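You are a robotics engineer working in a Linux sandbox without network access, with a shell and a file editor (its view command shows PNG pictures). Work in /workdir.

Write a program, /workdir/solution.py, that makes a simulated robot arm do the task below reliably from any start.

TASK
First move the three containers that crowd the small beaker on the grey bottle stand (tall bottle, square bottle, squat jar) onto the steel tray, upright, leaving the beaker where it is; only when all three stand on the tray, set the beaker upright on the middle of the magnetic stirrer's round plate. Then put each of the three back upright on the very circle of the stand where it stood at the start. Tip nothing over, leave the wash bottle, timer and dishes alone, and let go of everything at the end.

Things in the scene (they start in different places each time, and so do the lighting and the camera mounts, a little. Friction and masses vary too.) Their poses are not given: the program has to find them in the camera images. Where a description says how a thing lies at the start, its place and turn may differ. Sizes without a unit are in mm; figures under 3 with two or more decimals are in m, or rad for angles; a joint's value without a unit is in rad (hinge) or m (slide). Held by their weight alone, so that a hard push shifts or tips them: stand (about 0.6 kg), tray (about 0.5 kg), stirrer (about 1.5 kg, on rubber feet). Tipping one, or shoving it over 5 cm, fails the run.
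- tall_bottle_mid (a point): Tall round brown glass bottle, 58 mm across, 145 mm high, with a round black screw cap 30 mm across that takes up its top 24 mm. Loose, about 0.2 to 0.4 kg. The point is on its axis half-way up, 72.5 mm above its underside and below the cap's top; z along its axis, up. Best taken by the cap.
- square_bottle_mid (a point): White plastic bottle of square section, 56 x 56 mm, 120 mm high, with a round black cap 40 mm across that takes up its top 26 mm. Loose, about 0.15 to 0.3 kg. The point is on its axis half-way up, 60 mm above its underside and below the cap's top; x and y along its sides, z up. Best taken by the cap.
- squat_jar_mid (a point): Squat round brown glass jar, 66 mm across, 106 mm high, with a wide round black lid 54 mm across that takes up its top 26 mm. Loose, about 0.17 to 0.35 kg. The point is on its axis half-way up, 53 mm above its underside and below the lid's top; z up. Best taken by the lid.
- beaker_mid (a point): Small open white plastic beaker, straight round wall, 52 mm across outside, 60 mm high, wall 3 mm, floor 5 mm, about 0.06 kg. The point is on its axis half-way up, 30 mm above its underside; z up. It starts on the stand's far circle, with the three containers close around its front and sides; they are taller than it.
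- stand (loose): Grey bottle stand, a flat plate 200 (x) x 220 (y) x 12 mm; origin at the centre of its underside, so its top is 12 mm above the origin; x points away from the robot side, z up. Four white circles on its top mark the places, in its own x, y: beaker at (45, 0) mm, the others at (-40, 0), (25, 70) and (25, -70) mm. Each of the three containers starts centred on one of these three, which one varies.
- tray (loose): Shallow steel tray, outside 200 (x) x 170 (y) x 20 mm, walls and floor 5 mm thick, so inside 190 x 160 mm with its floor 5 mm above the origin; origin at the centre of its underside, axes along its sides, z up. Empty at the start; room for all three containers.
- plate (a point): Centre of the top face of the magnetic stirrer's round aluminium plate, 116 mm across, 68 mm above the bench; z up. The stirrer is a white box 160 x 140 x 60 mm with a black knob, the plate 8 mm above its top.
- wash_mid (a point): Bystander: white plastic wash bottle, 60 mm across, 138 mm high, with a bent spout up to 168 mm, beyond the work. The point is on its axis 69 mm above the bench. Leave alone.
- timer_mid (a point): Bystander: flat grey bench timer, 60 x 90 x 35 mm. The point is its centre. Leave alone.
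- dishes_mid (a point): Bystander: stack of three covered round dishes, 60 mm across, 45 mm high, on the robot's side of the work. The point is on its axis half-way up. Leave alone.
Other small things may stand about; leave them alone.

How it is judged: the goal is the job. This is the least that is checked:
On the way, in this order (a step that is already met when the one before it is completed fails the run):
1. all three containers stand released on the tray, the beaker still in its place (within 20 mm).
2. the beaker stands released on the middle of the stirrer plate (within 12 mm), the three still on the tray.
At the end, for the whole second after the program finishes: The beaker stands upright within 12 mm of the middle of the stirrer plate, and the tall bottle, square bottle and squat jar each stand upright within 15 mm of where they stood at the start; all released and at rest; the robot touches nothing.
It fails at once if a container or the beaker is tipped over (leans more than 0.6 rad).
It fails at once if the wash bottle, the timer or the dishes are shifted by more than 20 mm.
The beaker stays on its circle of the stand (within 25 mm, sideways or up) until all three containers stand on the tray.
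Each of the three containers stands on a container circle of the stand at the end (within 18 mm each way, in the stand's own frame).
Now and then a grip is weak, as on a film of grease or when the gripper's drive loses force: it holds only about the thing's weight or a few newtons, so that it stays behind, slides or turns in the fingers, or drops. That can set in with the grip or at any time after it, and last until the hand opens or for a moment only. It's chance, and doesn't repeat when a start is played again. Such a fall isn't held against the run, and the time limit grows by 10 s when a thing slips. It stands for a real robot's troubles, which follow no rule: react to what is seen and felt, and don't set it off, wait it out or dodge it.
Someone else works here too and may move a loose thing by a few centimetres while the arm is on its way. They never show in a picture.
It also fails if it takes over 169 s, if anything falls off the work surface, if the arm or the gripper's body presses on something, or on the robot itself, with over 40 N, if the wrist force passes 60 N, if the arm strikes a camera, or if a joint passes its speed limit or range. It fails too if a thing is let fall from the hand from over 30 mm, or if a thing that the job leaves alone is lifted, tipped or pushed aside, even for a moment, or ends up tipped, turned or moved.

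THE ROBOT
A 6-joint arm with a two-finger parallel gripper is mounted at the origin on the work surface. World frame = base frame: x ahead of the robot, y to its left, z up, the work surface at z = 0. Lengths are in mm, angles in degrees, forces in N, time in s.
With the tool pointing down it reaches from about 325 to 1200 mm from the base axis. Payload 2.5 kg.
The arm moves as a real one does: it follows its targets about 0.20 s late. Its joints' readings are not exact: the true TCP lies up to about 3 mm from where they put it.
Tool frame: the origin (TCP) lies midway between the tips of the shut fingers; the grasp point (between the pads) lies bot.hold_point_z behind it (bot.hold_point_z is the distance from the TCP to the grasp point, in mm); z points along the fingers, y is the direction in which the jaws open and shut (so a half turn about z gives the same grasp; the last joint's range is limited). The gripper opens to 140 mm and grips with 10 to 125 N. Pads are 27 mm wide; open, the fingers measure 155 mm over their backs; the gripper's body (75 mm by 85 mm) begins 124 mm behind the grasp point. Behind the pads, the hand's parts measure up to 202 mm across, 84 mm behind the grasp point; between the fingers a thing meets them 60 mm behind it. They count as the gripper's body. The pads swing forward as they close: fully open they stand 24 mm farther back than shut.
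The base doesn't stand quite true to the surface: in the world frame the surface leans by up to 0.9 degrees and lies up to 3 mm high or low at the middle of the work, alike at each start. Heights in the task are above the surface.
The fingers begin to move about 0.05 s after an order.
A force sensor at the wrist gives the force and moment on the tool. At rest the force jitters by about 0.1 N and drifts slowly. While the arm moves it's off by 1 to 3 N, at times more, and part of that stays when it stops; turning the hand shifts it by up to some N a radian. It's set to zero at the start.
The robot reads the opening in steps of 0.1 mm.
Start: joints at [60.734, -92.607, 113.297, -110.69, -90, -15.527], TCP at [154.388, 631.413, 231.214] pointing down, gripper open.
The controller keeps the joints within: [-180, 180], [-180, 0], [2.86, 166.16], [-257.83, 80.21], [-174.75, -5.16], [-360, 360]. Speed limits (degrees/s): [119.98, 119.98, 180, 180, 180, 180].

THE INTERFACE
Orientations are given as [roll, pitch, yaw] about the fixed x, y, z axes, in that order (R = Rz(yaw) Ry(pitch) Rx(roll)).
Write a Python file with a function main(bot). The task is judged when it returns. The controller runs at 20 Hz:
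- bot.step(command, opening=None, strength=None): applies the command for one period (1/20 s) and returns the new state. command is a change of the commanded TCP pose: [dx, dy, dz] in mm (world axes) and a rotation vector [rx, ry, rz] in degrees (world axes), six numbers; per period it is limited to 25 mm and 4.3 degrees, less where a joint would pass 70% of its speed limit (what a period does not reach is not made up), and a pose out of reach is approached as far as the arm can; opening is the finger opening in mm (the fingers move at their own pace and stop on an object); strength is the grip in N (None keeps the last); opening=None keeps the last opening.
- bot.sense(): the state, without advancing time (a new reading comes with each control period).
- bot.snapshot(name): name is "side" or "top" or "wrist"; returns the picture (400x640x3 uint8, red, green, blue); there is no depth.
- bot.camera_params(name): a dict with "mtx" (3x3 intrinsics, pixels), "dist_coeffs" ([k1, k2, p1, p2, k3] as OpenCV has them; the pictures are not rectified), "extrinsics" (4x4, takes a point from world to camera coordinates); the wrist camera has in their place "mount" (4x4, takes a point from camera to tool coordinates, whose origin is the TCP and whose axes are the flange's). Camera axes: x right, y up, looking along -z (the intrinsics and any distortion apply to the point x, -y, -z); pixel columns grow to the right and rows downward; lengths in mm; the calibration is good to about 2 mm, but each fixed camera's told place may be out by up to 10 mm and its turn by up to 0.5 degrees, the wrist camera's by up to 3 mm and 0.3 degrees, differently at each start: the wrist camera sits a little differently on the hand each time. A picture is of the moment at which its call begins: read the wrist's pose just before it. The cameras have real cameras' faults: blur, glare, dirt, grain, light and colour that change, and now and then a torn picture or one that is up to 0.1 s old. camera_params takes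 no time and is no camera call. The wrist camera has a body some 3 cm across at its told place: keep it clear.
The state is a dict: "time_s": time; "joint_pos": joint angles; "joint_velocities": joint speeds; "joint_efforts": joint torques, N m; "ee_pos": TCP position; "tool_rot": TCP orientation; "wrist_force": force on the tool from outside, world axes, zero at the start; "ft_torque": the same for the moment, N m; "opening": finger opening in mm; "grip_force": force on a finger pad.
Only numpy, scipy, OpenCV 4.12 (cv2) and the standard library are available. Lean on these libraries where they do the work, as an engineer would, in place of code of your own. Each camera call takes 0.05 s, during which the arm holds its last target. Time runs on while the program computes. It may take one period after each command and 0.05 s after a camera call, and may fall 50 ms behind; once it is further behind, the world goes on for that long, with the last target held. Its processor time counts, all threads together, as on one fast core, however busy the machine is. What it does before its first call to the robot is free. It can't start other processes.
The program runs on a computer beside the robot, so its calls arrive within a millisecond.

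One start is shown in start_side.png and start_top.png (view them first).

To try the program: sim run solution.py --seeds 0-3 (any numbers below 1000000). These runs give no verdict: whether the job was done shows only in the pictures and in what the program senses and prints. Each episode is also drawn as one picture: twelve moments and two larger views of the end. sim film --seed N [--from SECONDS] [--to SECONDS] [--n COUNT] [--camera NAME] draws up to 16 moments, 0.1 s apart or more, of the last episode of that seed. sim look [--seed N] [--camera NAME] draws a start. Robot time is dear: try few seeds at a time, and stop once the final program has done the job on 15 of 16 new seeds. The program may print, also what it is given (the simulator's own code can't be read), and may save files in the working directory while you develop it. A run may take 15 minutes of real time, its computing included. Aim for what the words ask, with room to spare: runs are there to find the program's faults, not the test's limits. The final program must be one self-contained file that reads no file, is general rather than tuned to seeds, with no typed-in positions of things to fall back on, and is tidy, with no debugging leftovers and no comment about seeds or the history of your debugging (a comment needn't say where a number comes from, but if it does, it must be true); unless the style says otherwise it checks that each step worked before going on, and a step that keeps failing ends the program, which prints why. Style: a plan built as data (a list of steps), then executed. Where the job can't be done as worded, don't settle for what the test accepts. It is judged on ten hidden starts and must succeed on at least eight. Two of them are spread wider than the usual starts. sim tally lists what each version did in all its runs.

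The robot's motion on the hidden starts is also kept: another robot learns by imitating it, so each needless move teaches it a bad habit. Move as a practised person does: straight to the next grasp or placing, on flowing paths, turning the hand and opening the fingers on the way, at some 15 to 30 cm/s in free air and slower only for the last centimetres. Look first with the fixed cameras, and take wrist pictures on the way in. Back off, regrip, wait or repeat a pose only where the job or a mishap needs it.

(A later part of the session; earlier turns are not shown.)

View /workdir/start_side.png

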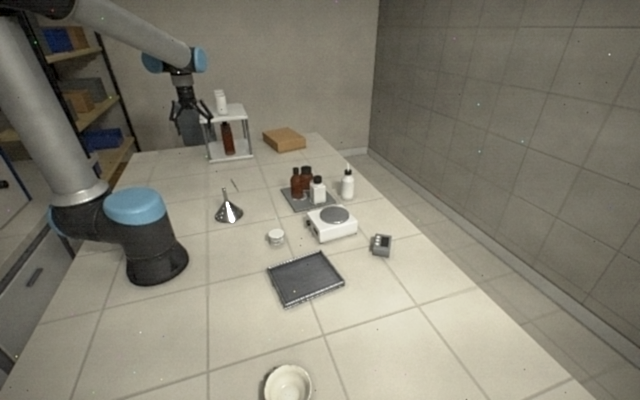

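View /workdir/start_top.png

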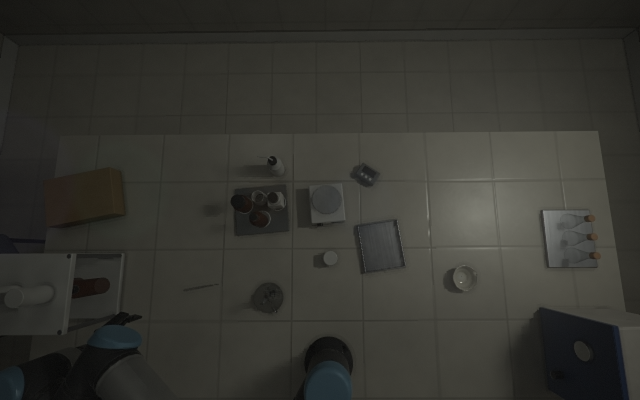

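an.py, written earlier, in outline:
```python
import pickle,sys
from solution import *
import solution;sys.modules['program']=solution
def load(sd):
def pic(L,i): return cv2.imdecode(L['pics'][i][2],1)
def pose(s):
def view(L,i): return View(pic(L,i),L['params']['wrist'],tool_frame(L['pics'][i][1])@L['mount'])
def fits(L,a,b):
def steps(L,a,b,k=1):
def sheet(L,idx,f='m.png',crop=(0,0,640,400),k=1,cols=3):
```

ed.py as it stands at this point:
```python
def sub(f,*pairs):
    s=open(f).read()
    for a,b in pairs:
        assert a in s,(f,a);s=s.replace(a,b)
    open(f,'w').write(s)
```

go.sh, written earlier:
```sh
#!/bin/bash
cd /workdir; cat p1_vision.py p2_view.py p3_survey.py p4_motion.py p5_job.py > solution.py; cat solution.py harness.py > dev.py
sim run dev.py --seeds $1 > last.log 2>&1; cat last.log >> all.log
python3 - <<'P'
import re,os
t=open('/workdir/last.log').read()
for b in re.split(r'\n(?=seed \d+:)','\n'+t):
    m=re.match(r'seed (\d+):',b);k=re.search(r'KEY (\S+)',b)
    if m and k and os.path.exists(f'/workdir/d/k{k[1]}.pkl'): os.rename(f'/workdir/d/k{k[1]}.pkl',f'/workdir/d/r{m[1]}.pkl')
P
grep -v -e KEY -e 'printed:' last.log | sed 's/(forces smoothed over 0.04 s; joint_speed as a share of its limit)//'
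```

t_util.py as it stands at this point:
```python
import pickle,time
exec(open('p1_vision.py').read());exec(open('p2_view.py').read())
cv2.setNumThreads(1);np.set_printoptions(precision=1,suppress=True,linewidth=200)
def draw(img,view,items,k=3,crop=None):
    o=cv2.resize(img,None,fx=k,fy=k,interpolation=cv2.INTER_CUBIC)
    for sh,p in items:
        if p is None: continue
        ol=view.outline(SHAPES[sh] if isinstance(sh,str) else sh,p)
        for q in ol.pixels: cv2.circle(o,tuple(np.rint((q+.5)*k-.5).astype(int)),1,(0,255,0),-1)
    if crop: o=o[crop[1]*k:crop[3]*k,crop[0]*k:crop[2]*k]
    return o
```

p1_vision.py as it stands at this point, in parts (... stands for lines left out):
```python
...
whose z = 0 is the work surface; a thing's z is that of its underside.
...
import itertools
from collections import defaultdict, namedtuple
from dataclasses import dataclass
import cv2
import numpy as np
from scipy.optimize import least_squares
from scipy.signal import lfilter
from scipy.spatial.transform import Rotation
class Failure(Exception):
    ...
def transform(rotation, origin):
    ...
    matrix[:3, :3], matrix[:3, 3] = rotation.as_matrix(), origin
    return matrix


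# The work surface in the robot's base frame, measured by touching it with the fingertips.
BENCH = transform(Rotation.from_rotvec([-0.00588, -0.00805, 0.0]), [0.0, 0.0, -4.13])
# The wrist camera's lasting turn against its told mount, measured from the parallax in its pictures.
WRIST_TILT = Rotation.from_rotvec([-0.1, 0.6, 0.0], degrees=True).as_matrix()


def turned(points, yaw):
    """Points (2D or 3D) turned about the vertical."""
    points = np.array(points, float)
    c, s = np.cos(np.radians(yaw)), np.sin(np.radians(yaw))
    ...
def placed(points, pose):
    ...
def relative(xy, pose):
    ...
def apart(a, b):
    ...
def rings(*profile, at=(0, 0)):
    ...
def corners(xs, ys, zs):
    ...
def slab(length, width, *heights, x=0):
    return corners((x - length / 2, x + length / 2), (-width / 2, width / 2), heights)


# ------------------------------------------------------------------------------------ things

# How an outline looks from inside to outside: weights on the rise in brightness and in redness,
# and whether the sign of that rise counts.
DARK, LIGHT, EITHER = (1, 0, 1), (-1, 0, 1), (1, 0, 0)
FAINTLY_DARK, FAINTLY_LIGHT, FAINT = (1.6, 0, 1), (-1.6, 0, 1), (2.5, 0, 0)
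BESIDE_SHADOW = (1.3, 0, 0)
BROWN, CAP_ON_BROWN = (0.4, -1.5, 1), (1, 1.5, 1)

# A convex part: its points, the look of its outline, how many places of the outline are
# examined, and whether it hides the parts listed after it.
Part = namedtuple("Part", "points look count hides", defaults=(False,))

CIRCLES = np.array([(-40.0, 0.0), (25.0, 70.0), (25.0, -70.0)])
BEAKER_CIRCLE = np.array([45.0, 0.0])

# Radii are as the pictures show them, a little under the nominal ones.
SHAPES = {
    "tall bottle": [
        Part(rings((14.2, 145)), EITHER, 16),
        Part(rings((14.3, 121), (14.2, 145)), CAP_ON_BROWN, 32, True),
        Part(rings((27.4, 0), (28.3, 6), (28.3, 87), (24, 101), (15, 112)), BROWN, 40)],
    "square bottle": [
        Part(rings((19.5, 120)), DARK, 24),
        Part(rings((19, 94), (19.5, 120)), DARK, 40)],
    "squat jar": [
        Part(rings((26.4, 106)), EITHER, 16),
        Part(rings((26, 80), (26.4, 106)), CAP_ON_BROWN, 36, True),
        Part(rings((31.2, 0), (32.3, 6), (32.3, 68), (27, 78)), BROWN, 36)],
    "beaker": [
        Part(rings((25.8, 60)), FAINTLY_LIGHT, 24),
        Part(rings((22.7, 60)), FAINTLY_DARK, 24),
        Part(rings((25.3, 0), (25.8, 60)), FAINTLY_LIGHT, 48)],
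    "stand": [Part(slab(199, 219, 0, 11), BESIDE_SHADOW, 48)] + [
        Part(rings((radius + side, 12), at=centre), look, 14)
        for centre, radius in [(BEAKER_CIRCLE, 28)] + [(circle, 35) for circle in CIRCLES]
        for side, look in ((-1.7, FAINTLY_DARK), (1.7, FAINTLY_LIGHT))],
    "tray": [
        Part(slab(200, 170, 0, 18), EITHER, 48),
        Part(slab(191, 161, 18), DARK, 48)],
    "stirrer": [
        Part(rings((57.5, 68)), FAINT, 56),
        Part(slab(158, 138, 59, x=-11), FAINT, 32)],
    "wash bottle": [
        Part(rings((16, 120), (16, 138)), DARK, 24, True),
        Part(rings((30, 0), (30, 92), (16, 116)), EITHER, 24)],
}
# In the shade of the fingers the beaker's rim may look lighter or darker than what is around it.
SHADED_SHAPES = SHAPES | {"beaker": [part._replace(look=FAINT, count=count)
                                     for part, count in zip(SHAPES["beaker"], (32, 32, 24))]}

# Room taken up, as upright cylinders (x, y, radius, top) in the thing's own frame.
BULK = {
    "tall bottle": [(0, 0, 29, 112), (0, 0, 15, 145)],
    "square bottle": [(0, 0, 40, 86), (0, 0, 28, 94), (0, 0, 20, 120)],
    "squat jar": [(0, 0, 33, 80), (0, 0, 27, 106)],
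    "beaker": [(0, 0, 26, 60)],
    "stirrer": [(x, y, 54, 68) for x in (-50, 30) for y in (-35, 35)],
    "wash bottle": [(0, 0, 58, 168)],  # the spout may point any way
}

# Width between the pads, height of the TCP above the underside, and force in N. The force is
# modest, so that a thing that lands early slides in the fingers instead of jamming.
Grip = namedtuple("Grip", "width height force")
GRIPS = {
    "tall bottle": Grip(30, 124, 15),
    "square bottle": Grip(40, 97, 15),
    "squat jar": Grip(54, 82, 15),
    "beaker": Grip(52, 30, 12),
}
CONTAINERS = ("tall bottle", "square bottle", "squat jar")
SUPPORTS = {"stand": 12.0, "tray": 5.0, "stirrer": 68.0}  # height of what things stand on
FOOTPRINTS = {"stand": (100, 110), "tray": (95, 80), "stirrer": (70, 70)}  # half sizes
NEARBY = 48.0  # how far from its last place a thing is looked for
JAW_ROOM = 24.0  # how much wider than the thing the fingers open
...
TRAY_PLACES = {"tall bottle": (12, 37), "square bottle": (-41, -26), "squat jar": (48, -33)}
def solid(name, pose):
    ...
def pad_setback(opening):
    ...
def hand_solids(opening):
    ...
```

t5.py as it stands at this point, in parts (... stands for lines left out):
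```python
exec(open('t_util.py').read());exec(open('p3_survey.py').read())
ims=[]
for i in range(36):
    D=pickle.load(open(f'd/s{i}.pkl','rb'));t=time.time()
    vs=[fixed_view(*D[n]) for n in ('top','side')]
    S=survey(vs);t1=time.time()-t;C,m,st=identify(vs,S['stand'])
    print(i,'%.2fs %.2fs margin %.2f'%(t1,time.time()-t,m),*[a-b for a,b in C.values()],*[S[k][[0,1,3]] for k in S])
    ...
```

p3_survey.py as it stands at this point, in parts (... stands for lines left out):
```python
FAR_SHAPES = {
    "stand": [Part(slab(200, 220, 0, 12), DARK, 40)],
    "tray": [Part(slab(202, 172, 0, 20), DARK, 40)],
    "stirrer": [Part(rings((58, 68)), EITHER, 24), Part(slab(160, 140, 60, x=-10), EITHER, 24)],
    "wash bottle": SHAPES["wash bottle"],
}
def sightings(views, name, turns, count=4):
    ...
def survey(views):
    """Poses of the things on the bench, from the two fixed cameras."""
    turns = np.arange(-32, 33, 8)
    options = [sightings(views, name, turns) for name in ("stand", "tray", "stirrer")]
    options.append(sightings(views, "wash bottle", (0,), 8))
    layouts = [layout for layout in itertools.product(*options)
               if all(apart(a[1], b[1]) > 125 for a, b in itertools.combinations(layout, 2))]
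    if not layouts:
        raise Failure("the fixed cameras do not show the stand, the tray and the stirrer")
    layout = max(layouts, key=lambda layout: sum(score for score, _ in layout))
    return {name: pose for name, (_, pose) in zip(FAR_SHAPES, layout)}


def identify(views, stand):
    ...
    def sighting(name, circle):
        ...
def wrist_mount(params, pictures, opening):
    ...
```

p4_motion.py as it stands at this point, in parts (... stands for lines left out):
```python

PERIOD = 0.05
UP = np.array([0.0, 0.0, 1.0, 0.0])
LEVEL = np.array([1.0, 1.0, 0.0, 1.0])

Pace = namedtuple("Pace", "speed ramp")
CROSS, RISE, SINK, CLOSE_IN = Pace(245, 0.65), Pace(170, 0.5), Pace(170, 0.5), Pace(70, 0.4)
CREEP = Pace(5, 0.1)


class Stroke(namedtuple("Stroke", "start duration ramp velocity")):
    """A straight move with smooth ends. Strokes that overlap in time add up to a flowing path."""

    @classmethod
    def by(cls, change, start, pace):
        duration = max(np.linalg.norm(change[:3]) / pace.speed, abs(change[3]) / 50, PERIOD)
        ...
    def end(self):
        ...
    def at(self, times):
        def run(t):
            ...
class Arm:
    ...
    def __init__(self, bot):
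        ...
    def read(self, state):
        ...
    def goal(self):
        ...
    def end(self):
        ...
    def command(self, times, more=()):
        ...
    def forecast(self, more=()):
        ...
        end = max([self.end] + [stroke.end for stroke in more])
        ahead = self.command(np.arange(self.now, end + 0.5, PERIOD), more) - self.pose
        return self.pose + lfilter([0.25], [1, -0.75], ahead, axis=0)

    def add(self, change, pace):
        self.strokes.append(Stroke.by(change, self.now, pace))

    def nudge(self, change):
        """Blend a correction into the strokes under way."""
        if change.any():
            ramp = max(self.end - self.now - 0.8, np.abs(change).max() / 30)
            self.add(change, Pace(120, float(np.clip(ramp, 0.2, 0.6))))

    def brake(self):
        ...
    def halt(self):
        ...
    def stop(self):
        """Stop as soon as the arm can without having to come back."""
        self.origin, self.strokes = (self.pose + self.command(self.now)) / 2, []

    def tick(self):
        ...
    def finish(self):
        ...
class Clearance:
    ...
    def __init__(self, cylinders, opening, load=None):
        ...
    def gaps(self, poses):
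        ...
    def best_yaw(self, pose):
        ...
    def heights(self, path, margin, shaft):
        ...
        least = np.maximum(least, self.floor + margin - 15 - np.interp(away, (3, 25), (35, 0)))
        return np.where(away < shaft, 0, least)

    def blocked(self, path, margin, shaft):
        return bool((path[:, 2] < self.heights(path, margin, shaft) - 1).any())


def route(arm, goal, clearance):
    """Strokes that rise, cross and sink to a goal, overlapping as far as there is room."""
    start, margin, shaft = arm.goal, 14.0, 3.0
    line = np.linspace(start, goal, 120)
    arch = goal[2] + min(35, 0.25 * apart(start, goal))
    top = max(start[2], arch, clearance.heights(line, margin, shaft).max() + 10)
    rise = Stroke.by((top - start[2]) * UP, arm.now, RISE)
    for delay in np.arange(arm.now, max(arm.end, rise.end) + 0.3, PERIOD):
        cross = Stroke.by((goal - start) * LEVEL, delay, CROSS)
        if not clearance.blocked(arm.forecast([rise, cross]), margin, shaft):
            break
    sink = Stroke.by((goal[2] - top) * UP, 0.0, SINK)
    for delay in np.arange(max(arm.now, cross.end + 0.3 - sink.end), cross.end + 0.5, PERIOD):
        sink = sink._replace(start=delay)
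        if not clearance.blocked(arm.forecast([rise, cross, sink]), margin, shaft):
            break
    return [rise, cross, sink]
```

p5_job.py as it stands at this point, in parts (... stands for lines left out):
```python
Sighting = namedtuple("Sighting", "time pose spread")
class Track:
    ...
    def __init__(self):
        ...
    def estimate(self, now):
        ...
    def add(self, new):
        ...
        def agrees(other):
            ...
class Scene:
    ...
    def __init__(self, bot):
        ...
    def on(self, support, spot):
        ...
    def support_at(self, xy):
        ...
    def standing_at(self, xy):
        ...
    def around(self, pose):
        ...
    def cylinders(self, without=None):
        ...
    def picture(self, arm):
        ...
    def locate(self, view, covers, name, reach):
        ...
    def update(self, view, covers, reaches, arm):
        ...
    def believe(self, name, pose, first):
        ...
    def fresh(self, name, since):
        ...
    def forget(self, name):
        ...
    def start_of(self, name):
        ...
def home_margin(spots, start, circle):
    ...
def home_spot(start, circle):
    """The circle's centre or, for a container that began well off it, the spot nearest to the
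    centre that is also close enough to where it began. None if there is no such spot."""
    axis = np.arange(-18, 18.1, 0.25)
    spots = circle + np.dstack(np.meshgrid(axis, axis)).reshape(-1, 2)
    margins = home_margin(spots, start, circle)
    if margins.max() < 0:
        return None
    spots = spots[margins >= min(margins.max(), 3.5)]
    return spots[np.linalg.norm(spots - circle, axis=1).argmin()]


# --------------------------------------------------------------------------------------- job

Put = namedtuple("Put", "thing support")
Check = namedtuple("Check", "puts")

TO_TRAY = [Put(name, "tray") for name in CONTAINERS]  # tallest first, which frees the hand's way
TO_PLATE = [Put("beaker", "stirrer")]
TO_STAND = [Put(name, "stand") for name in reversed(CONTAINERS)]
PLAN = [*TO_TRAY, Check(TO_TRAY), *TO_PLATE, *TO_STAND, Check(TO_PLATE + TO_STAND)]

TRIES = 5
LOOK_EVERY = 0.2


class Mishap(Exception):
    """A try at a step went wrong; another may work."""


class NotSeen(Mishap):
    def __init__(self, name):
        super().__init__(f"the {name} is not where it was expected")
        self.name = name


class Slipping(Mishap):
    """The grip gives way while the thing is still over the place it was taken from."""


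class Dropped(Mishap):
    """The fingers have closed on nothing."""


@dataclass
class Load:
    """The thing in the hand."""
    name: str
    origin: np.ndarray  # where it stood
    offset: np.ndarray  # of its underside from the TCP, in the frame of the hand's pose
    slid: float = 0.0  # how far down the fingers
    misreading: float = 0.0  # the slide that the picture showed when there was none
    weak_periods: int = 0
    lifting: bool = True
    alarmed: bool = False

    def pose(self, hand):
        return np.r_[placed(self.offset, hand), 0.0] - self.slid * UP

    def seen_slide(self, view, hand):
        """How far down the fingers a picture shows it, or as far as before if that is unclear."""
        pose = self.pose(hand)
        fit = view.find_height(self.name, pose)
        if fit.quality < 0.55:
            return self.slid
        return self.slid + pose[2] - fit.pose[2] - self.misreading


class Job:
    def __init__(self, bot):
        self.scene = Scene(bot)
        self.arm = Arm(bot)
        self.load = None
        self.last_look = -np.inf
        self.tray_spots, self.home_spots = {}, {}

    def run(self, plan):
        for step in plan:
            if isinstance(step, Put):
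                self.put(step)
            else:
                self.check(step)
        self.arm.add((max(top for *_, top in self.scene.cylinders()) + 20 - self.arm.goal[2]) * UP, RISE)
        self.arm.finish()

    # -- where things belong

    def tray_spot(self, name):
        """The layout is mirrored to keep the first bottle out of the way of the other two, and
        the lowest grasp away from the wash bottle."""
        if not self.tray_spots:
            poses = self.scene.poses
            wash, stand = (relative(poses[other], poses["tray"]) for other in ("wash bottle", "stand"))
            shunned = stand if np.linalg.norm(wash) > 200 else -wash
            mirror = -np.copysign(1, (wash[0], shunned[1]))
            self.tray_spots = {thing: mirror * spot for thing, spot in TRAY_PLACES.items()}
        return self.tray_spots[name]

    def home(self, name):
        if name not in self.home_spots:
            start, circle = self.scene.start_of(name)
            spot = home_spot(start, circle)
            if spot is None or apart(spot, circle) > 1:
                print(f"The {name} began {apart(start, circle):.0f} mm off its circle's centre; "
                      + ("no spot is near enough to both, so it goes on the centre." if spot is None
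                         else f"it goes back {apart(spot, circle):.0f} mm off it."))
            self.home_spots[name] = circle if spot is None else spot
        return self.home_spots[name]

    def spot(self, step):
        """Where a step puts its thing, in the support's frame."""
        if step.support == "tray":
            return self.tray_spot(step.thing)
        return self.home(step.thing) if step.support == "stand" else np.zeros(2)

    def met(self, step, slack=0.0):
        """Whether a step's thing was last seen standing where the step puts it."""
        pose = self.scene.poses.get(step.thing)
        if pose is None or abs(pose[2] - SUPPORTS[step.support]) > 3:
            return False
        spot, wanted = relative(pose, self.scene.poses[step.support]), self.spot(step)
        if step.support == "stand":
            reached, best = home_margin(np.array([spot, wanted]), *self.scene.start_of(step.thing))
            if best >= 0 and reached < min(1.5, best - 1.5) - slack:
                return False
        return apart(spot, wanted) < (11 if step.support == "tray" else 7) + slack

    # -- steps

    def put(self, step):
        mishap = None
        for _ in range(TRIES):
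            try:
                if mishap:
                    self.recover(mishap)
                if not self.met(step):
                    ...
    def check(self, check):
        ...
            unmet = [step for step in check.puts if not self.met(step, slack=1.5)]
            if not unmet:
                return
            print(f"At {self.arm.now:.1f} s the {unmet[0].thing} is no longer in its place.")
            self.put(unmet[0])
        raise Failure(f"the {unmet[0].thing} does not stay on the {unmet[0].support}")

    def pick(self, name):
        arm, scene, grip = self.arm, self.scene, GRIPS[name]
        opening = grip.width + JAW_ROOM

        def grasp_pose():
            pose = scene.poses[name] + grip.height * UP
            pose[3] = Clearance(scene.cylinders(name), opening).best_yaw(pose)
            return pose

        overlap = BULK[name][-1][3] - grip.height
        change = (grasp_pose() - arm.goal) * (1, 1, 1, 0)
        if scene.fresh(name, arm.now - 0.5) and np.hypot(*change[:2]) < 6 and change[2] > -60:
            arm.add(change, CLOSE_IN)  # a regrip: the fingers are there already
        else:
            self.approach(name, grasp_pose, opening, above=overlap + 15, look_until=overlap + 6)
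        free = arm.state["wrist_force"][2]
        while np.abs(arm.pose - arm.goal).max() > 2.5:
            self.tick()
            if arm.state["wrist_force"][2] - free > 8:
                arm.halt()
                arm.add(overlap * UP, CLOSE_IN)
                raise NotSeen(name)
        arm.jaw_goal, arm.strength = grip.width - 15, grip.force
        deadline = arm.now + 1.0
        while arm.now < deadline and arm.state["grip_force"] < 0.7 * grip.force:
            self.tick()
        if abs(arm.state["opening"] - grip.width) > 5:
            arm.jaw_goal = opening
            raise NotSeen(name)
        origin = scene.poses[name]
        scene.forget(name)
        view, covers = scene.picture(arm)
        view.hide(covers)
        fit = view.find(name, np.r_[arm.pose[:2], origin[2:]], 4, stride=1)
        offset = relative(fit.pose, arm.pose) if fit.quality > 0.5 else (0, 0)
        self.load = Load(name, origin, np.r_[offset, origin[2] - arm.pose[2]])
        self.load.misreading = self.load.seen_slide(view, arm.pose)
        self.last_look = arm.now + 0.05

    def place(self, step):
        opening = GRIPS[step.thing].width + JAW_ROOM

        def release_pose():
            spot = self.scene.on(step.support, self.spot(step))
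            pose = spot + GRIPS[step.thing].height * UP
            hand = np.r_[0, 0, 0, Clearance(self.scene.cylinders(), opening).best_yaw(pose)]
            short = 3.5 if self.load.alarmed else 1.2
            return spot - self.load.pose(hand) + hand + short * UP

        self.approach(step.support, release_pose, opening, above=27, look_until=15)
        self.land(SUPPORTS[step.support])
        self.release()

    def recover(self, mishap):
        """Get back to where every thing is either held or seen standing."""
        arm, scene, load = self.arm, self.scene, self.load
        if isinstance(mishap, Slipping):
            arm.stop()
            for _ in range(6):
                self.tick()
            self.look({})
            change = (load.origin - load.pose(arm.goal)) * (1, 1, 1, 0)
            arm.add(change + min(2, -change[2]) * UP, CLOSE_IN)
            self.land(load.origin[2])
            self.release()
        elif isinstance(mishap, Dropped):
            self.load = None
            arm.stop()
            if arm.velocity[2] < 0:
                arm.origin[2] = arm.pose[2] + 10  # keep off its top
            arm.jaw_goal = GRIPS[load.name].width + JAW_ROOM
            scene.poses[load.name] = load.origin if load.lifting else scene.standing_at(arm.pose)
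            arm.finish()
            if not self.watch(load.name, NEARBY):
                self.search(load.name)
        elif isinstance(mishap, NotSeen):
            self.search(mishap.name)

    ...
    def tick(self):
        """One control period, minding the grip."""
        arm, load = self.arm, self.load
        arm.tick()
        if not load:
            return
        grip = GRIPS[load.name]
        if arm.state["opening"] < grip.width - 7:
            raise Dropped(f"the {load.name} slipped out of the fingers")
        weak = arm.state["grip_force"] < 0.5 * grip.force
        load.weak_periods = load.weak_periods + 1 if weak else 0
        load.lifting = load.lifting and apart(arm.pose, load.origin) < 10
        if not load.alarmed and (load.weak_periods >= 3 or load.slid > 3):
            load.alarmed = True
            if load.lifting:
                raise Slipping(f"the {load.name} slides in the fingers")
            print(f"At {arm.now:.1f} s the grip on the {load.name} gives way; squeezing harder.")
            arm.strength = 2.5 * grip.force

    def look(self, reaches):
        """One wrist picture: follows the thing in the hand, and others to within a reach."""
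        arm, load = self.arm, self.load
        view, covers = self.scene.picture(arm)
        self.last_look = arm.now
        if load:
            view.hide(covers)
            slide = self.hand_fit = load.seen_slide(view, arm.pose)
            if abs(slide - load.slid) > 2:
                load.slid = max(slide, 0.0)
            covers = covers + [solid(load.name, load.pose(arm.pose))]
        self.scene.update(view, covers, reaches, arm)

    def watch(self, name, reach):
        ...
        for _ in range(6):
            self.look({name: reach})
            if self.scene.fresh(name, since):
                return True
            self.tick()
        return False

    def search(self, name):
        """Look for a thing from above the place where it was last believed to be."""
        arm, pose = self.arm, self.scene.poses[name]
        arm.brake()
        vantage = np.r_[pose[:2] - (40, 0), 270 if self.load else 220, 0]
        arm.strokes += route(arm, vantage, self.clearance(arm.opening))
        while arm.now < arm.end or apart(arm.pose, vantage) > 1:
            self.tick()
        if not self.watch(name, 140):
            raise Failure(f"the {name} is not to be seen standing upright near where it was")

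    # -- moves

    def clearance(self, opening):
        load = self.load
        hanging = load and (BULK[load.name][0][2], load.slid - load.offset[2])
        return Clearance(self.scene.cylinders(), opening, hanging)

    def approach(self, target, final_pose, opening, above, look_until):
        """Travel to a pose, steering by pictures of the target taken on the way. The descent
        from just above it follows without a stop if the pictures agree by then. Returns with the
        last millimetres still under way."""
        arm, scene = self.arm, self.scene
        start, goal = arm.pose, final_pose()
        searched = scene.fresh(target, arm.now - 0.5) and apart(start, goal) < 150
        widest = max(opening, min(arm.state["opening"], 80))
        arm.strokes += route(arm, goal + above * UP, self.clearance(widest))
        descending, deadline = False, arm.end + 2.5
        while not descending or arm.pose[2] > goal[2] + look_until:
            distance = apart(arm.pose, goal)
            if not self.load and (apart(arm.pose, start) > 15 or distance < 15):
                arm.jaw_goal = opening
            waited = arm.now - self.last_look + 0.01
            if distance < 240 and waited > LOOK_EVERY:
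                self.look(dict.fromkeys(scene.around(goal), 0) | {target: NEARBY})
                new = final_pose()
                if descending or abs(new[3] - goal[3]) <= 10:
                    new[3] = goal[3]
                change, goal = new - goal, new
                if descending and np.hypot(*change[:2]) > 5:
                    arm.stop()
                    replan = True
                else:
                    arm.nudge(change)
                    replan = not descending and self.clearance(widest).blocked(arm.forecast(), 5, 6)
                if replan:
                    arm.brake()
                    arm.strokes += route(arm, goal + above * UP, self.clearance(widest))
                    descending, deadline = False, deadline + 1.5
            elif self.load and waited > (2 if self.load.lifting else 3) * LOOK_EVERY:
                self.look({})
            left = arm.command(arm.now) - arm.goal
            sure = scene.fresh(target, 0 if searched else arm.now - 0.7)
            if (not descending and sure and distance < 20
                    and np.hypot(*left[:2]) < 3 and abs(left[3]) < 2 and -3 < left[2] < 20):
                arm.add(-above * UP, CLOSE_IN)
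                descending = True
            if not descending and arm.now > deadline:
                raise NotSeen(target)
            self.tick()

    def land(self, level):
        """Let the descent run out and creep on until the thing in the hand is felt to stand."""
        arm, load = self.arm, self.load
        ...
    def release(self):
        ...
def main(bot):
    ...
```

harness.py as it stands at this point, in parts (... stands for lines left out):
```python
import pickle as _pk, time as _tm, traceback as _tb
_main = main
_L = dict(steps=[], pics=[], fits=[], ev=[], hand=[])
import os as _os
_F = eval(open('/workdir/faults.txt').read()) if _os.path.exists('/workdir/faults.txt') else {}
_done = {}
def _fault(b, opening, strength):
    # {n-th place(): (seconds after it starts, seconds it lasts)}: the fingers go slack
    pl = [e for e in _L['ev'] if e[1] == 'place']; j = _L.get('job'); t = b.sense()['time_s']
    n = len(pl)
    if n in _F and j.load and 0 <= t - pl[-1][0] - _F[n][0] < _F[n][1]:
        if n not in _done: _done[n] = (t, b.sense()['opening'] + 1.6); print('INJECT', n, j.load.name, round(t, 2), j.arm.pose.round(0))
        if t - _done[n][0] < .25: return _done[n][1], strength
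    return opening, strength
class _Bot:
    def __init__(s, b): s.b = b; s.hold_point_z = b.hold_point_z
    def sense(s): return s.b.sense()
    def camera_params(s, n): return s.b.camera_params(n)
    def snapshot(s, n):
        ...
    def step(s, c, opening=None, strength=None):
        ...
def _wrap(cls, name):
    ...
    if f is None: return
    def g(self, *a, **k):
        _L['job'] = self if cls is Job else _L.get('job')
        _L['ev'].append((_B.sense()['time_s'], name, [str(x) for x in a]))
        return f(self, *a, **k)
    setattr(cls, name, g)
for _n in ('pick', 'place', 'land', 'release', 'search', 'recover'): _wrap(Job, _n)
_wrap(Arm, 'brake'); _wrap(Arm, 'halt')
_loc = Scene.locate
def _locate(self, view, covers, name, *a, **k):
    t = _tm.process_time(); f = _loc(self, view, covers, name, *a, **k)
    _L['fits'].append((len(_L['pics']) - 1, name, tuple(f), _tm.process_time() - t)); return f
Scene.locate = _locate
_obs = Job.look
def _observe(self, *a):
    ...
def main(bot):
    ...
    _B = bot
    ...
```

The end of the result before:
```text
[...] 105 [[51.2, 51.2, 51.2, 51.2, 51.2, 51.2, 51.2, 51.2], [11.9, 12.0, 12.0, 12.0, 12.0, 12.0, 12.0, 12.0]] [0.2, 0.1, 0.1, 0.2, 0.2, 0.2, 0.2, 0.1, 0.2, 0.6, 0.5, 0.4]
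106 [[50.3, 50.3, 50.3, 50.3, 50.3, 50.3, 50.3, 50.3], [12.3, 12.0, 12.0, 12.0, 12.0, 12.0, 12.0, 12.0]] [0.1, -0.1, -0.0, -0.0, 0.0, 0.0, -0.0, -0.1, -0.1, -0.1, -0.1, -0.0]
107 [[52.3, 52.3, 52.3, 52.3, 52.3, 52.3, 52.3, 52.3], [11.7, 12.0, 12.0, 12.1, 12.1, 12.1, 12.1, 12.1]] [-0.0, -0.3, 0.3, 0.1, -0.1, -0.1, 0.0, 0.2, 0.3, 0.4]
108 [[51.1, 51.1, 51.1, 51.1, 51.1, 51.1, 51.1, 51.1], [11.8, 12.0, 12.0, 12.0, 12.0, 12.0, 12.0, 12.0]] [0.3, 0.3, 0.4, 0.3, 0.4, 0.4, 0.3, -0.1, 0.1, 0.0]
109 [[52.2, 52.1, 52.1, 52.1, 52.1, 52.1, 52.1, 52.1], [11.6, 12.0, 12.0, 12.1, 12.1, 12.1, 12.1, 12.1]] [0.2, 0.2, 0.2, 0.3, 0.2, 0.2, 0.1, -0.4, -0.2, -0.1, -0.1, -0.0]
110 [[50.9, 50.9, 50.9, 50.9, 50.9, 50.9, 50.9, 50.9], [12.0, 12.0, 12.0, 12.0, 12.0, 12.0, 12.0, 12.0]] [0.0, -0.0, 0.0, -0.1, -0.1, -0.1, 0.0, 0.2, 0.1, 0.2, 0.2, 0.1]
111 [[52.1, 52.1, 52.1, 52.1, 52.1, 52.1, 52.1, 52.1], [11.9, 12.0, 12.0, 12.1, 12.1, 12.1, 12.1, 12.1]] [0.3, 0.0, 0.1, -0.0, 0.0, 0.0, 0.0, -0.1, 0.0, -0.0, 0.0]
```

```bash
cd /workdir; python3 - <<'E'
from an import *
for sd in [*range(100,112),19,24,26,30,32,11,14,16,0,1,3,7]:
    L=load(sd);t=[t for t,n,a in L['ev'] if n=='place' and 'beaker' in a[0]][0];S=[x[3] for x in L['steps'] if t-.12<x[3]['time_s']<t+1.5]
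    print(sd,'yaw-stand %.1f'%((pose(S[0])[3]-L['poses']['stand'][3])),'yaw %.0f'%pose(S[0])[3],[round(S[k]['opening'],1) for k in (0,1,3,8)],'gmin %.1f'%min(s['grip_force'] for s in S[2:]))
E
cat > exp_tail.py <<'E'

def main(bot):
    cv2.setNumThreads(1)
    job=Job(bot);arm=job.arm
    for s in TO_TRAY: job.put(s)
    for force,h in TRIALS:
        GRIPS['beaker']=Grip(52,h,force)
        job.pick('beaker');load=job.load;load.alarmed=True;load.lifting=False;tr=[]
        try:
            for ch,p in ((12*UP,RISE),(np.array([25.,25,0,0]),CROSS),(np.array([-25.,-25,0,0]),CROSS)):
                arm.add(ch,p)
                while arm.end>arm.now+.1: job.tick();tr.append((arm.state['opening'],arm.state['grip_force']))
            job.look({});tr=np.array(tr)
            print(force,h,'op',tr[:,0].min().round(1),tr[:,0].max().round(1),'g',tr[:,1].min().round(1),tr[:,1].max().round(1),'slid',round(load.slid,1))
            arm.add((13.5-load.pose(arm.goal)[2])*UP,CLOSE_IN);job.land(12);job.release()
        except Mishap as e: print(force,h,e);job.recover(e)
E
(cat solution.py; echo "TRIALS=[(12,30),(12,30),(30,30),(30,30),(50,30),(50,30),(12,18),(12,18),(12,42),(12,42),(25,42),(25,18),(12,30)]"; cat exp_tail.py) > exp.py; sim run exp.py --seeds 101,103
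```

```text
100 yaw-stand 15.7 yaw -0 [56.3, 51.7, 51.7, 51.7] gmin 11.8
101 yaw-stand -3.3 yaw -0 [51.5, 51.2, 50.1, 50.5] gmin 4.0
102 yaw-stand 6.9 yaw -0 [56.3, 51.9, 51.9, 51.9] gmin 11.9
103 yaw-stand -12.4 yaw 0 [51.3, 50.5, 50.5, 50.5] gmin 3.2
104 yaw-stand 12.7 yaw -0 [56.3, 52.1, 52.1, 51.9] gmin 11.7
105 yaw-stand -0.6 yaw 0 [51.5, 51.2, 51.2, 51.2] gmin 11.9
106 yaw-stand 1.3 yaw 0 [51.3, 50.3, 50.3, 50.3] gmin 12.0
107 yaw-stand -8.5 yaw -0 [56.3, 52.3, 52.3, 52.3] gmin 11.7
108 yaw-stand 5.3 yaw 0 [51.4, 51.1, 51.1, 51.1] gmin 11.8
109 yaw-stand 5.8 yaw -0 [56.3, 52.2, 52.2, 52.1] gmin 11.6
110 yaw-stand -0.1 yaw -0 [51.4, 50.9, 50.9, 50.9] gmin 11.8
111 yaw-stand -5.9 yaw 0 [56.3, 52.1, 52.1, 52.1] gmin 11.8
19 yaw-stand 15.4 yaw -0 [56.3, 52.1, 52.1, 52.1] gmin 15.7
24 yaw-stand -0.6 yaw -0 [51.3, 50.4, 50.4, 50.4] gmin 16.0
26 yaw-stand -7.0 yaw -0 [56.3, 51.8, 51.8, 51.7] gmin 15.7
30 yaw-stand -3.2 yaw -0 [51.4, 50.7, 50.7, 50.7] gmin 15.7
32 yaw-stand 6.3 yaw -0 [51.3, 50.2, 50.2, 50.2] gmin 16.2
11 yaw-stand 15.9 yaw -0 [56.3, 52.1, 52.1, 52.1] gmin 15.8
14 yaw-stand -11.8 yaw 0 [51.3, 50.4, 50.4, 50.4] gmin 16.0
16 yaw-stand 4.7 yaw 0 [51.4, 50.7, 50.7, 50.7] gmin 15.8
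0 yaw-stand 16.5 yaw 0 [56.3, 52.1, 52.1, 52.1] gmin 15.7
1 yaw-stand -15.8 yaw 0 [51.5, 51.3, 51.3, 51.3] gmin 15.7
3 yaw-stand -2.9 yaw -0 [56.3, 52.1, 52.1, 52.1] gmin 15.6
7 yaw-stand 9.4 yaw 0 [51.4, 50.8, 50.8, 50.8] gmin 15.8
seed 101: ran (85.93 s, 1.28 s of it while the program computed)
  peaks (forces smoothed over 0.04 s; joint_speed as a share of its limit): {'wrist_N': 9.59, 'joint_speed': 0.26}
  printed:
    12 30 op 51.2 51.2 g 11.9 12.0 slid 0.0
    12 30 op 50.1 51.2 g 3.8 16.5 slid 10.1
    30 30 op 49.5 49.5 g 30.7 31.1 slid 0.0
    30 30 op 49.5 49.5 g 30.3 30.8 slid 0.0
    50 30 op 48.7 48.7 g 49.8 50.4 slid 0.0
    50 30 op 48.7 48.7 g 49.8 50.5 slid 0.0
    12 18 op 50.3 50.3 g 12.2 12.4 slid 0.0
    12 18 op 50.3 50.3 g 12.3 12.5 slid 0.0
    12 42 op 50.1 50.5 g 1.8 12.8 slid 10.3
    12 42 op 50.1 50.1 g 12.6 12.9 slid 0.0
    25 42 op 49.3 49.3 g 25.4 25.8 slid 0.0
    25 18 op 50.0 50.0 g 25.3 25.5 slid 0.0
    12 30 op 50.2 50.2 g 12.6 12.6 slid 0.0
seed 103: ran (81.56 s, 1.01 s of it while the program computed)
  peaks (forces smoothed over 0.04 s; joint_speed as a share of its limit): {'wrist_N': 16.36, 'joint_speed': 0.31}; upsets: ['tray was moved 18 mm at 7.6 s']
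  printed:
    12 30 op 50.5 50.5 g 11.9 12.1 slid 0.0
    12 30 op 50.5 50.5 g 12.0 12.4 slid 0.0
    30 30 op 49.6 49.6 g 29.9 30.6 slid 0.0
    30 30 op 49.7 49.7 g 29.8 30.5 slid 0.0
    50 30 op 48.8 48.8 g 49.4 50.0 slid 0.0
    50 30 op 48.8 49.0 g 49.1 49.9 slid 0.0
    12 18 op 50.7 50.8 g 11.9 12.1 slid 0.0
    12 18 op 50.7 50.8 g 12.0 12.2 slid 0.0
    12 42 op 49.8 50.4 g 10.9 15.2 slid 0.0
    12 42 op 50.0 50.0 g 12.7 12.8 slid 0.0
    25 42 op 49.3 49.3 g 25.4 25.7 slid 0.0
    25 18 op 50.0 50.0 g 25.3 25.6 slid 0.0
    12 30 op 50.0 50.5 g 5.1 16.4 slid 3.4
seed 101 drawn, picture: /workdir/pics/film_84_101.png
seed 103 drawn, picture: /workdir/pics/film_84_103.png
2 run
```

```bash
cd /workdir; cat > t10.py <<'E'
from an import *
np.set_printoptions(precision=2)
def cov(L,i):
    s=L['pics'][i][1];f=tool_frame(s);return [p@f[:3,:3].T+f[:3,3] for p in hand_solids(s['opening'])]
O={}
for sd in range(100,112):
    L=load(sd);tp=[t for t,n,a in L['ev'] if n=='place'];o={}
    for i,(c,s,_) in enumerate(L['pics']):
        F={n:f[0] for j,n,f,t in L['fits'] if j==i and f[0] is not None}
        if 'stand' not in F or s['time_s']>tp[3] or np.abs(s['joint_velocities']).max()>10:continue
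        v=view(L,i);v.hide(cov(L,i)+[solid(n,p) for n,p in F.items() if n in GRIPS]);S=F['stand'];C=v.refine(SHAPES['stand'][1:],S,(0,1,3)).pose
        if C is None:continue
        o.setdefault('circ-full',[]).append(C[:2]-S[:2])
        for n in GRIPS:
            if n in F:
                q=relative(F[n],S);A=np.vstack([CIRCLES,BEAKER_CIRCLE]);d=q-A[np.linalg.norm(A-q,axis=1).argmin()]
                if np.hypot(*d)<3:o.setdefault(n,[]).append(d)
    for k,x in o.items():O.setdefault(k,[]).append(np.median(x,0))
for k,x in O.items():print(k,len(x),np.median(x,0),np.std(x,0))
E
python3 t10.py
```

```text
circ-full 12 [-0.4  -0.01] [0.25 0.21]
tall bottle 8 [0.08 0.88] [0.64 0.81]
squat jar 11 [-0.27  1.36] [0.53 0.77]
beaker 10 [-0.41  0.17] [0.93 0.49]
square bottle 9 [-0.67  1.19] [0.58 0.58]
```

```bash
cd /workdir; python3 - <<'E'
from ed import sub
sub('p1_vision.py',("Grip(52, 30, 12)","Grip(52, 20, 30)"),("[-0.1, 0.6, 0.0]","[0.3, 0.5, 0.0]"),
('''# Width between the pads, height of the TCP above the underside, and force in N. The force is
# modest, so that a thing that lands early slides in the fingers instead of jamming.''','''# Width between the pads, height of the TCP above the underside, and force in N. Caps are held
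# lightly, so that a container that lands early slides in the fingers instead of jamming; the
# beaker's faceted wall needs a firm, deep grip.'''))
sub('p3_survey.py',("np.arange(-32, 33, 8)","np.arange(-40, 41, 8)"))
s=open('p4_motion.py').read()
s=s[:s.index("def route(")]+'''def waypoints(start, goal):
    """The straight way, with one bend if that would pass too close to the robot's base."""
    way = goal - start
    share = -(start[:2] @ way[:2]) / (way[:2] @ way[:2] + 1e-9)
    nearest = start + share * way
    radius = np.hypot(*nearest[:2])
    if not 0.15 < share < 0.85 or radius > BASE_ROOM - 20:
        return [start, goal]
    nearest[:2] *= BASE_ROOM / radius
    return [start, nearest, goal]


def route(arm, goal, clearance):
    """Strokes that rise, cross and sink to a goal, overlapping as far as there is room."""
    start, margin, shaft = arm.goal, 14.0, 3.0
    legs = list(itertools.pairwise(waypoints(start, goal)))
    line = np.vstack([np.linspace(a, b, 120) for a, b in legs])
    arch = goal[2] + min(35, 0.25 * apart(start, goal))
    top = max(start[2], arch, clearance.heights(line, margin, shaft).max() + 10)
    rise = Stroke.by((top - start[2]) * UP, arm.now, RISE)
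    for begin in np.arange(arm.now, max(arm.end, rise.end) + 0.3, PERIOD):
        strokes = [rise]
        for a, b in legs:
            strokes.append(Stroke.by((b - a) * LEVEL, begin, CROSS))
            begin += strokes[-1].duration
        if not clearance.blocked(arm.forecast(strokes), margin, shaft):
            break
    sink, crossed = Stroke.by((goal[2] - top) * UP, 0.0, SINK), strokes[-1].end
    for begin in np.arange(max(arm.now, crossed + 0.3 - sink.end), crossed + 0.5, PERIOD):
        sink = sink._replace(start=begin)
        if not clearance.blocked(arm.forecast([*strokes, sink]), margin, shaft):
            break
    return [*strokes, sink]
'''
s=s.replace("CREEP = Pace(5, 0.1)\n","CREEP = Pace(5, 0.1)\nBASE_ROOM = 360.0  # how far from the base axis the hand passes the robot\n")
s=s.replace('''    def nudge(self''','''    def travel(self, goal, clearance):
        self.brake()
        self.strokes += route(self, goal, clearance)

    def nudge(self''')
s=s.replace('''        """Stop as soon as the arm can without having to come back."""
        self.origin, self.strokes = (self.pose + self.command(self.now)) / 2, []
''','''        """Stop as soon as the arm can without having to come back down."""
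        self.origin, self.strokes = (self.pose + self.command(self.now)) / 2, []
        self.origin[2] = max(self.origin[2], self.pose[2])
''')
open('p4_motion.py','w').write(s)

s=open('p5_job.py').read()
a=s.index("    def tray_spot(");b=s.index("    def home(")
s=s[:a]+'''    def tray_layout(self):
        """The tray's places, mirrored to keep the first bottle out of the way of the other two
        and the lowest grasp away from the wash bottle."""
        poses = self.scene.poses
        wash, stand = (relative(poses[name], poses["tray"]) for name in ("wash bottle", "stand"))
        shunned = stand if np.linalg.norm(wash) > 200 else -wash
        mirror = -np.copysign(1, (wash[0], shunned[1]))
        return {name: mirror * spot for name, spot in TRAY_PLACES.items()}

    def tray_spot(self, name):
        """A container's place on the tray, or the roomiest spot if another has got in the way."""
        poses = self.scene.poses
        grid = np.mgrid[-66:67:3, -51:52:3].reshape(2, -1).T
        spots = np.vstack([self.tray_spots[name], grid])
        room = (FOOTPRINTS["tray"] - np.abs(spots)).min(1)
        for other in set(CONTAINERS) & set(poses) - {name}:
            distances = np.linalg.norm(spots - relative(poses[other], poses["tray"]), axis=1)
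            room = np.minimum(room, distances - RADII[other])
        if room[0] < RADII[name] + 4:
            self.tray_spots[name] = spots[room.argmax()]
        return self.tray_spots[name]

'''+s[b:]
a=s.index("    def met(");b=s.index("    # -- steps")
s=s[:a]+'''    def met(self, step, slack=0.0):
        """Whether a step's thing was last seen standing where the step puts it."""
        pose = self.scene.poses.get(step.thing)
        if pose is None or abs(pose[2] - SUPPORTS[step.support]) > 3:
            return False
        spot = relative(pose, self.scene.poses[step.support])
        if step.support == "tray":
            return bool((FOOTPRINTS["tray"] - np.abs(spot) > 26 - slack).all())
        wanted = self.spot(step)
        if step.support == "stand":
            reached, best = home_margin(np.array([spot, wanted]), *self.scene.start_of(step.thing))
            if best >= 0 and reached < min(1.5, best - 1.5) - slack:
                return False
        return apart(spot, wanted) < 7 + slack

'''+s[b:]
a=s.index("    def pick(");b=s.index("    def place(")
s=s[:a]+'''    def pick(self, name):
        arm, scene, grip = self.arm, self.scene, GRIPS[name]
        opening = grip.width + JAW_ROOM

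        def grasp_pose():
            pose = scene.poses[name] + grip.height * UP
            pose[3] = Clearance(scene.cylinders(name), opening).best_yaw(pose)
            return pose

        overlap = BULK[name][-1][3] - grip.height
        change = (grasp_pose() - arm.goal) * (1, 1, 1, 0)
        if scene.fresh(name, arm.now - 0.5) and np.hypot(*change[:2]) < 6 and change[2] > -60:
            arm.add(change, CLOSE_IN)  # a regrip: the fingers are there already
        else:
            self.approach(name, grasp_pose, opening, above=overlap + 15, look_until=overlap + 6)
        free, deadline = arm.state["wrist_force"][2], arm.end + 0.6
        while arm.now < deadline and np.abs(arm.pose - arm.goal).max() > 2.5:
            self.tick()
            if arm.state["wrist_force"][2] - free > 8:
                arm.halt()
                arm.origin = arm.origin + 10 * UP
                raise NotSeen(name)
        arm.jaw_goal, arm.strength = grip.width - 15, grip.force
        deadline = arm.now + 1.0
        while arm.now < deadline and arm.state["grip_force"] < 0.7 * grip.force:
            self.tick()
        if abs(arm.state["opening"] - grip.width) > 5:
            arm.jaw_goal = opening
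            arm.finish()
            raise NotSeen(name)
        self.take_stock(name)

    def take_stock(self, name):
        """See how a thing sits in the fingers that have just closed on it."""
        arm, scene = self.arm, self.scene
        origin = scene.poses[name]
        scene.forget(name)
        view, covers = scene.picture(arm)
        view.hide(covers)
        fit = view.find(name, np.r_[arm.pose[:2], origin[2:]], 4, stride=1)
        offset = relative(fit.pose, arm.pose) if fit.quality > 0.5 else (0, 0)
        self.load = Load(name, origin, np.r_[offset, origin[2] - arm.pose[2]])
        self.load.misreading = self.load.seen_slide(view, arm.pose)
        self.last_look = arm.now + PERIOD

'''+s[b:]
a=s.index("    def search(");b=s.index("    def land(")
s=s[:a]+'''    def search(self, name):
        """Look for a thing from above the place where it was last believed to be."""
        arm = self.arm
        vantage = np.r_[self.scene.poses[name][:2], 270 if self.load else 220, 0]
        arm.travel(vantage, self.clearance(arm.opening))
        end = arm.end + 0.3
        while arm.now < end:
            self.tick()
        if not self.watch(name, 140):
            raise Failure(f"the {name} is not to be seen standing upright near where it was")

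    # -- moves

    def clearance(self, opening):
        load = self.load
        hanging = load and (RADII[load.name], load.slid - load.offset[2])
        return Clearance(self.scene.cylinders(), opening, hanging)

    def approach(self, target, final_pose, opening, above, look_until):
        """Travel to a pose, steering by pictures of the target taken on the way. The descent
        from just above it follows without a stop if the pictures agree by then. Returns with the
        last millimetres still under way."""
        arm, scene = self.arm, self.scene
        start, goal = arm.pose, final_pose()
        seen_from_close = scene.fresh(target, arm.now - 0.5) and apart(start, goal) < 150
        widest = max(opening, min(arm.state["opening"], 80))
        arm.travel(goal + above * UP, self.clearance(widest))
        descending, deadline = False, arm.end + 4
        while not descending or arm.pose[2] > goal[2] + look_until:
            distance, waited = apart(arm.pose, goal), arm.now - self.last_look + 0.01
            if not self.load and (apart(arm.pose, start) > 15 or distance < 15):
                arm.jaw_goal = opening
            if distance < 240 and waited > LOOK_EVERY:
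                self.look(dict.fromkeys(scene.around(goal), 0) | {target: NEARBY})
                new = final_pose()
                if descending or abs(new[3] - goal[3]) <= 10:
                    new[3] = goal[3]
                change, goal = new - goal, new
                if descending and np.hypot(*change[:2]) > 5:
                    arm.stop()
                    arm.travel(goal + above * UP, self.clearance(widest))
                    descending = False
                else:
                    arm.nudge(change)
                    if not descending and self.clearance(widest).blocked(arm.forecast(), 5, 6):
                        arm.travel(goal + above * UP, self.clearance(widest))
            elif self.load and waited > (2 if self.load.lifting else 3) * LOOK_EVERY:
                self.look({})
            left = arm.command(arm.now) - arm.goal
            arriving = np.hypot(*left[:2]) < 3 and -3 < left[2] < 20 and abs(left[3]) < 2
            sure = scene.fresh(target, 0 if seen_from_close else arm.now - 0.7)
            if not descending and arriving and sure and distance < 20:
                arm.add(-above * UP, CLOSE_IN)
                descending = True
            if arm.now > deadline + 2 * descending:
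                raise NotSeen(target)
            self.tick()

'''+s[b:]
open('p5_job.py','w').write(s)
sub('p5_job.py',
("self.tray_spots, self.home_spots = {}, {}","self.tray_spots, self.home_spots = self.tray_layout(), {}"),
("slide = self.hand_fit = load","slide = load"),
("arm.strength = 2.5 * grip.force","arm.strength = grip.force + 25"),
('''        self.arm.add((max(top for *_, top in self.scene.cylinders()) + 20 - self.arm.goal[2]) * UP, RISE)
''','''        highest = max(top for *_, top in self.scene.cylinders())
        self.arm.add((highest + 20 - self.arm.goal[2]) * UP, RISE)
'''),
('''            if arm.velocity[2] < 0:
                arm.origin[2] = arm.pose[2] + 10  # keep off its top
''','''            if arm.velocity[2] < 0:
                arm.origin = arm.origin + 10 * UP  # keep off its top
'''),
("    lifting: bool = True\n    alarmed: bool = False","    lifting: bool = True  # still over its origin\n    alarmed: bool = False  # a weak grip has been noticed"))
sub('p1_vision.py',('''# Width between the pads''','''RADII = {name: cylinders[0][2] for name, cylinders in BULK.items()}

# Width between the pads'''))
sub('harness.py',("_wrap(Arm, 'brake'); _wrap(Arm, 'halt')","_wrap(Arm, 'travel'); _wrap(Arm, 'halt'); _wrap(Arm, 'stop')"),
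("    n = len(pl)\n",'''    n = len(pl)
    pk = [e for e in _L['ev'] if e[1] == 'pick']; key = 'm%d' % len(pk)
    if key in _F and key not in _done and not j.load:
        # make the belief wrong by a few cm, as if the thing had just been moved
        name, (dist, dx, dy) = pk[-1][2][0], _F[key]; sc = j.scene; d = np.array([dx, dy, 0, 0.])
        if name in sc.poses and apart(j.arm.pose, sc.poses[name]) < dist:
            _done[key] = 1; sc.poses[name] = sc.poses[name] + d; tr = sc.tracks[name]; tr.agreed = [x._replace(pose=x.pose + d) for x in tr.agreed]; print('SHIFT', name, round(t, 1))
'''))
E
echo "{'m1':(200,25,-25),'m2':(120,-30,20),'m3':(60,0,35),'m4':(150,30,-20),'m5':(100,-30,0),'m7':(30,20,20), 5:(0.9,0.051)}" > faults.txt; ./go.sh 3,103; rm faults.txt; python3 -c "
from an import *
plot([3,103])
for s in (3,103):print([(round(t,1),n) for t,n,a in load(s)['ev'] if n in('pick','place','travel','stop','search')])"
```

View /workdir/m.png

```text
seed 3: ran (80.69 s, 1.64 s of it while the program computed)
  peaks : {'wrist_N': 10.33, 'joint_speed': 0.35}; upsets: ['tray was moved 25 mm at 10.6 s']
    SHIFT tall bottle 5.3
    SHIFT square bottle 15.6
    SHIFT squat jar 26.8
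    SHIFT beaker 36.5
    SHIFT squat jar 44.5
    INJECT 5 squat jar 48.33 [569. 292. 181. -30.]
    At 48.7 s the squat jar slides in the fingers.
    SHIFT square bottle 61.1
    The tall bottle began 25 mm off its circle's centre; it goes back 13 mm off it.
    Done: the beaker is on the stirrer and the three containers are back on the stand.
    RES tall start [-15.9 -19. ] end [ -9.1 -10.5] m 4.2 | squa start [ 0.3 -0.9] end [-0.1 -0.3] m 14.3 | squa start [ 0.5 -0.4] end [-0.3 -0.7] m 14.1 | beaker 0.3
seed 103: ran (46.03 s, 1.43 s of it while the program computed)
  peaks : {'wrist_N': 10.72, 'joint_speed': 0.38}; upsets: ['tray was moved 18 mm at 7.8 s']
    SHIFT tall bottle 3.2
    SHIFT square bottle 12.1
    SHIFT squat jar 20.3
    SHIFT beaker 28.9
    SHIFT squat jar 37.7
    INJECT 5 squat jar 41.06 [444. -77. 155. -18.]
    At 41.3 s the squat jar slipped out of the fingers.
    Stopped: the squat jar is not to be seen standing upright near where it was.
    RES tall start [-8.9  4.2] end [ -19.9 -411. ] m -400.3 | squa start [ 1.3 -0.3] end [ -22.6 -288. ] m -273.7 | squa start [ 1.  -0.3] end [ -86.4 -327.9] m -324.1 | beaker 0.1
seed 3 drawn, picture: /workdir/pics/film_86_3.png
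seed 103 drawn, picture: /workdir/pics/film_86_103.png
2 run
[(1.7, 'pick'), (1.7, 'travel'), (7.8, 'place'), (7.8, 'travel'), (13.0, 'pick'), (13.0, 'travel'), (18.4, 'place'), (18.4, 'travel'), (24.2, 'pick'), (24.2, 'travel'), (29.2, 'place'), (29.2, 'travel'), (34.0, 'pick'), (34.0, 'travel'), (39.3, 'place'), (39.3, 'travel'), (42.8, 'pick'), (42.8, 'travel'), (47.4, 'place'), (47.4, 'travel'), (48.7, 'stop'), (52.4, 'pick'), (53.3, 'place'), (53.3, 'travel'), (58.3, 'pick'), (58.3, 'travel'), (63.5, 'place'), (63.5, 'travel'), (69.1, 'pick'), (69.1, 'travel'), (73.5, 'place'), (73.5, 'travel')]
[(1.6, 'pick'), (1.6, 'travel'), (5.7, 'place'), (5.7, 'travel'), (10.3, 'pick'), (10.3, 'travel'), (14.5, 'place'), (14.5, 'travel'), (18.0, 'pick'), (18.0, 'travel'), (22.7, 'place'), (22.7, 'travel'), (27.2, 'pick'), (27.2, 'travel'), (31.5, 'place'), (31.5, 'travel'), (36.2, 'pick'), (36.2, 'travel'), (40.1, 'place'), (40.1, 'travel'), (41.3, 'stop'), (42.1, 'search'), (42.1, 'travel')]
```

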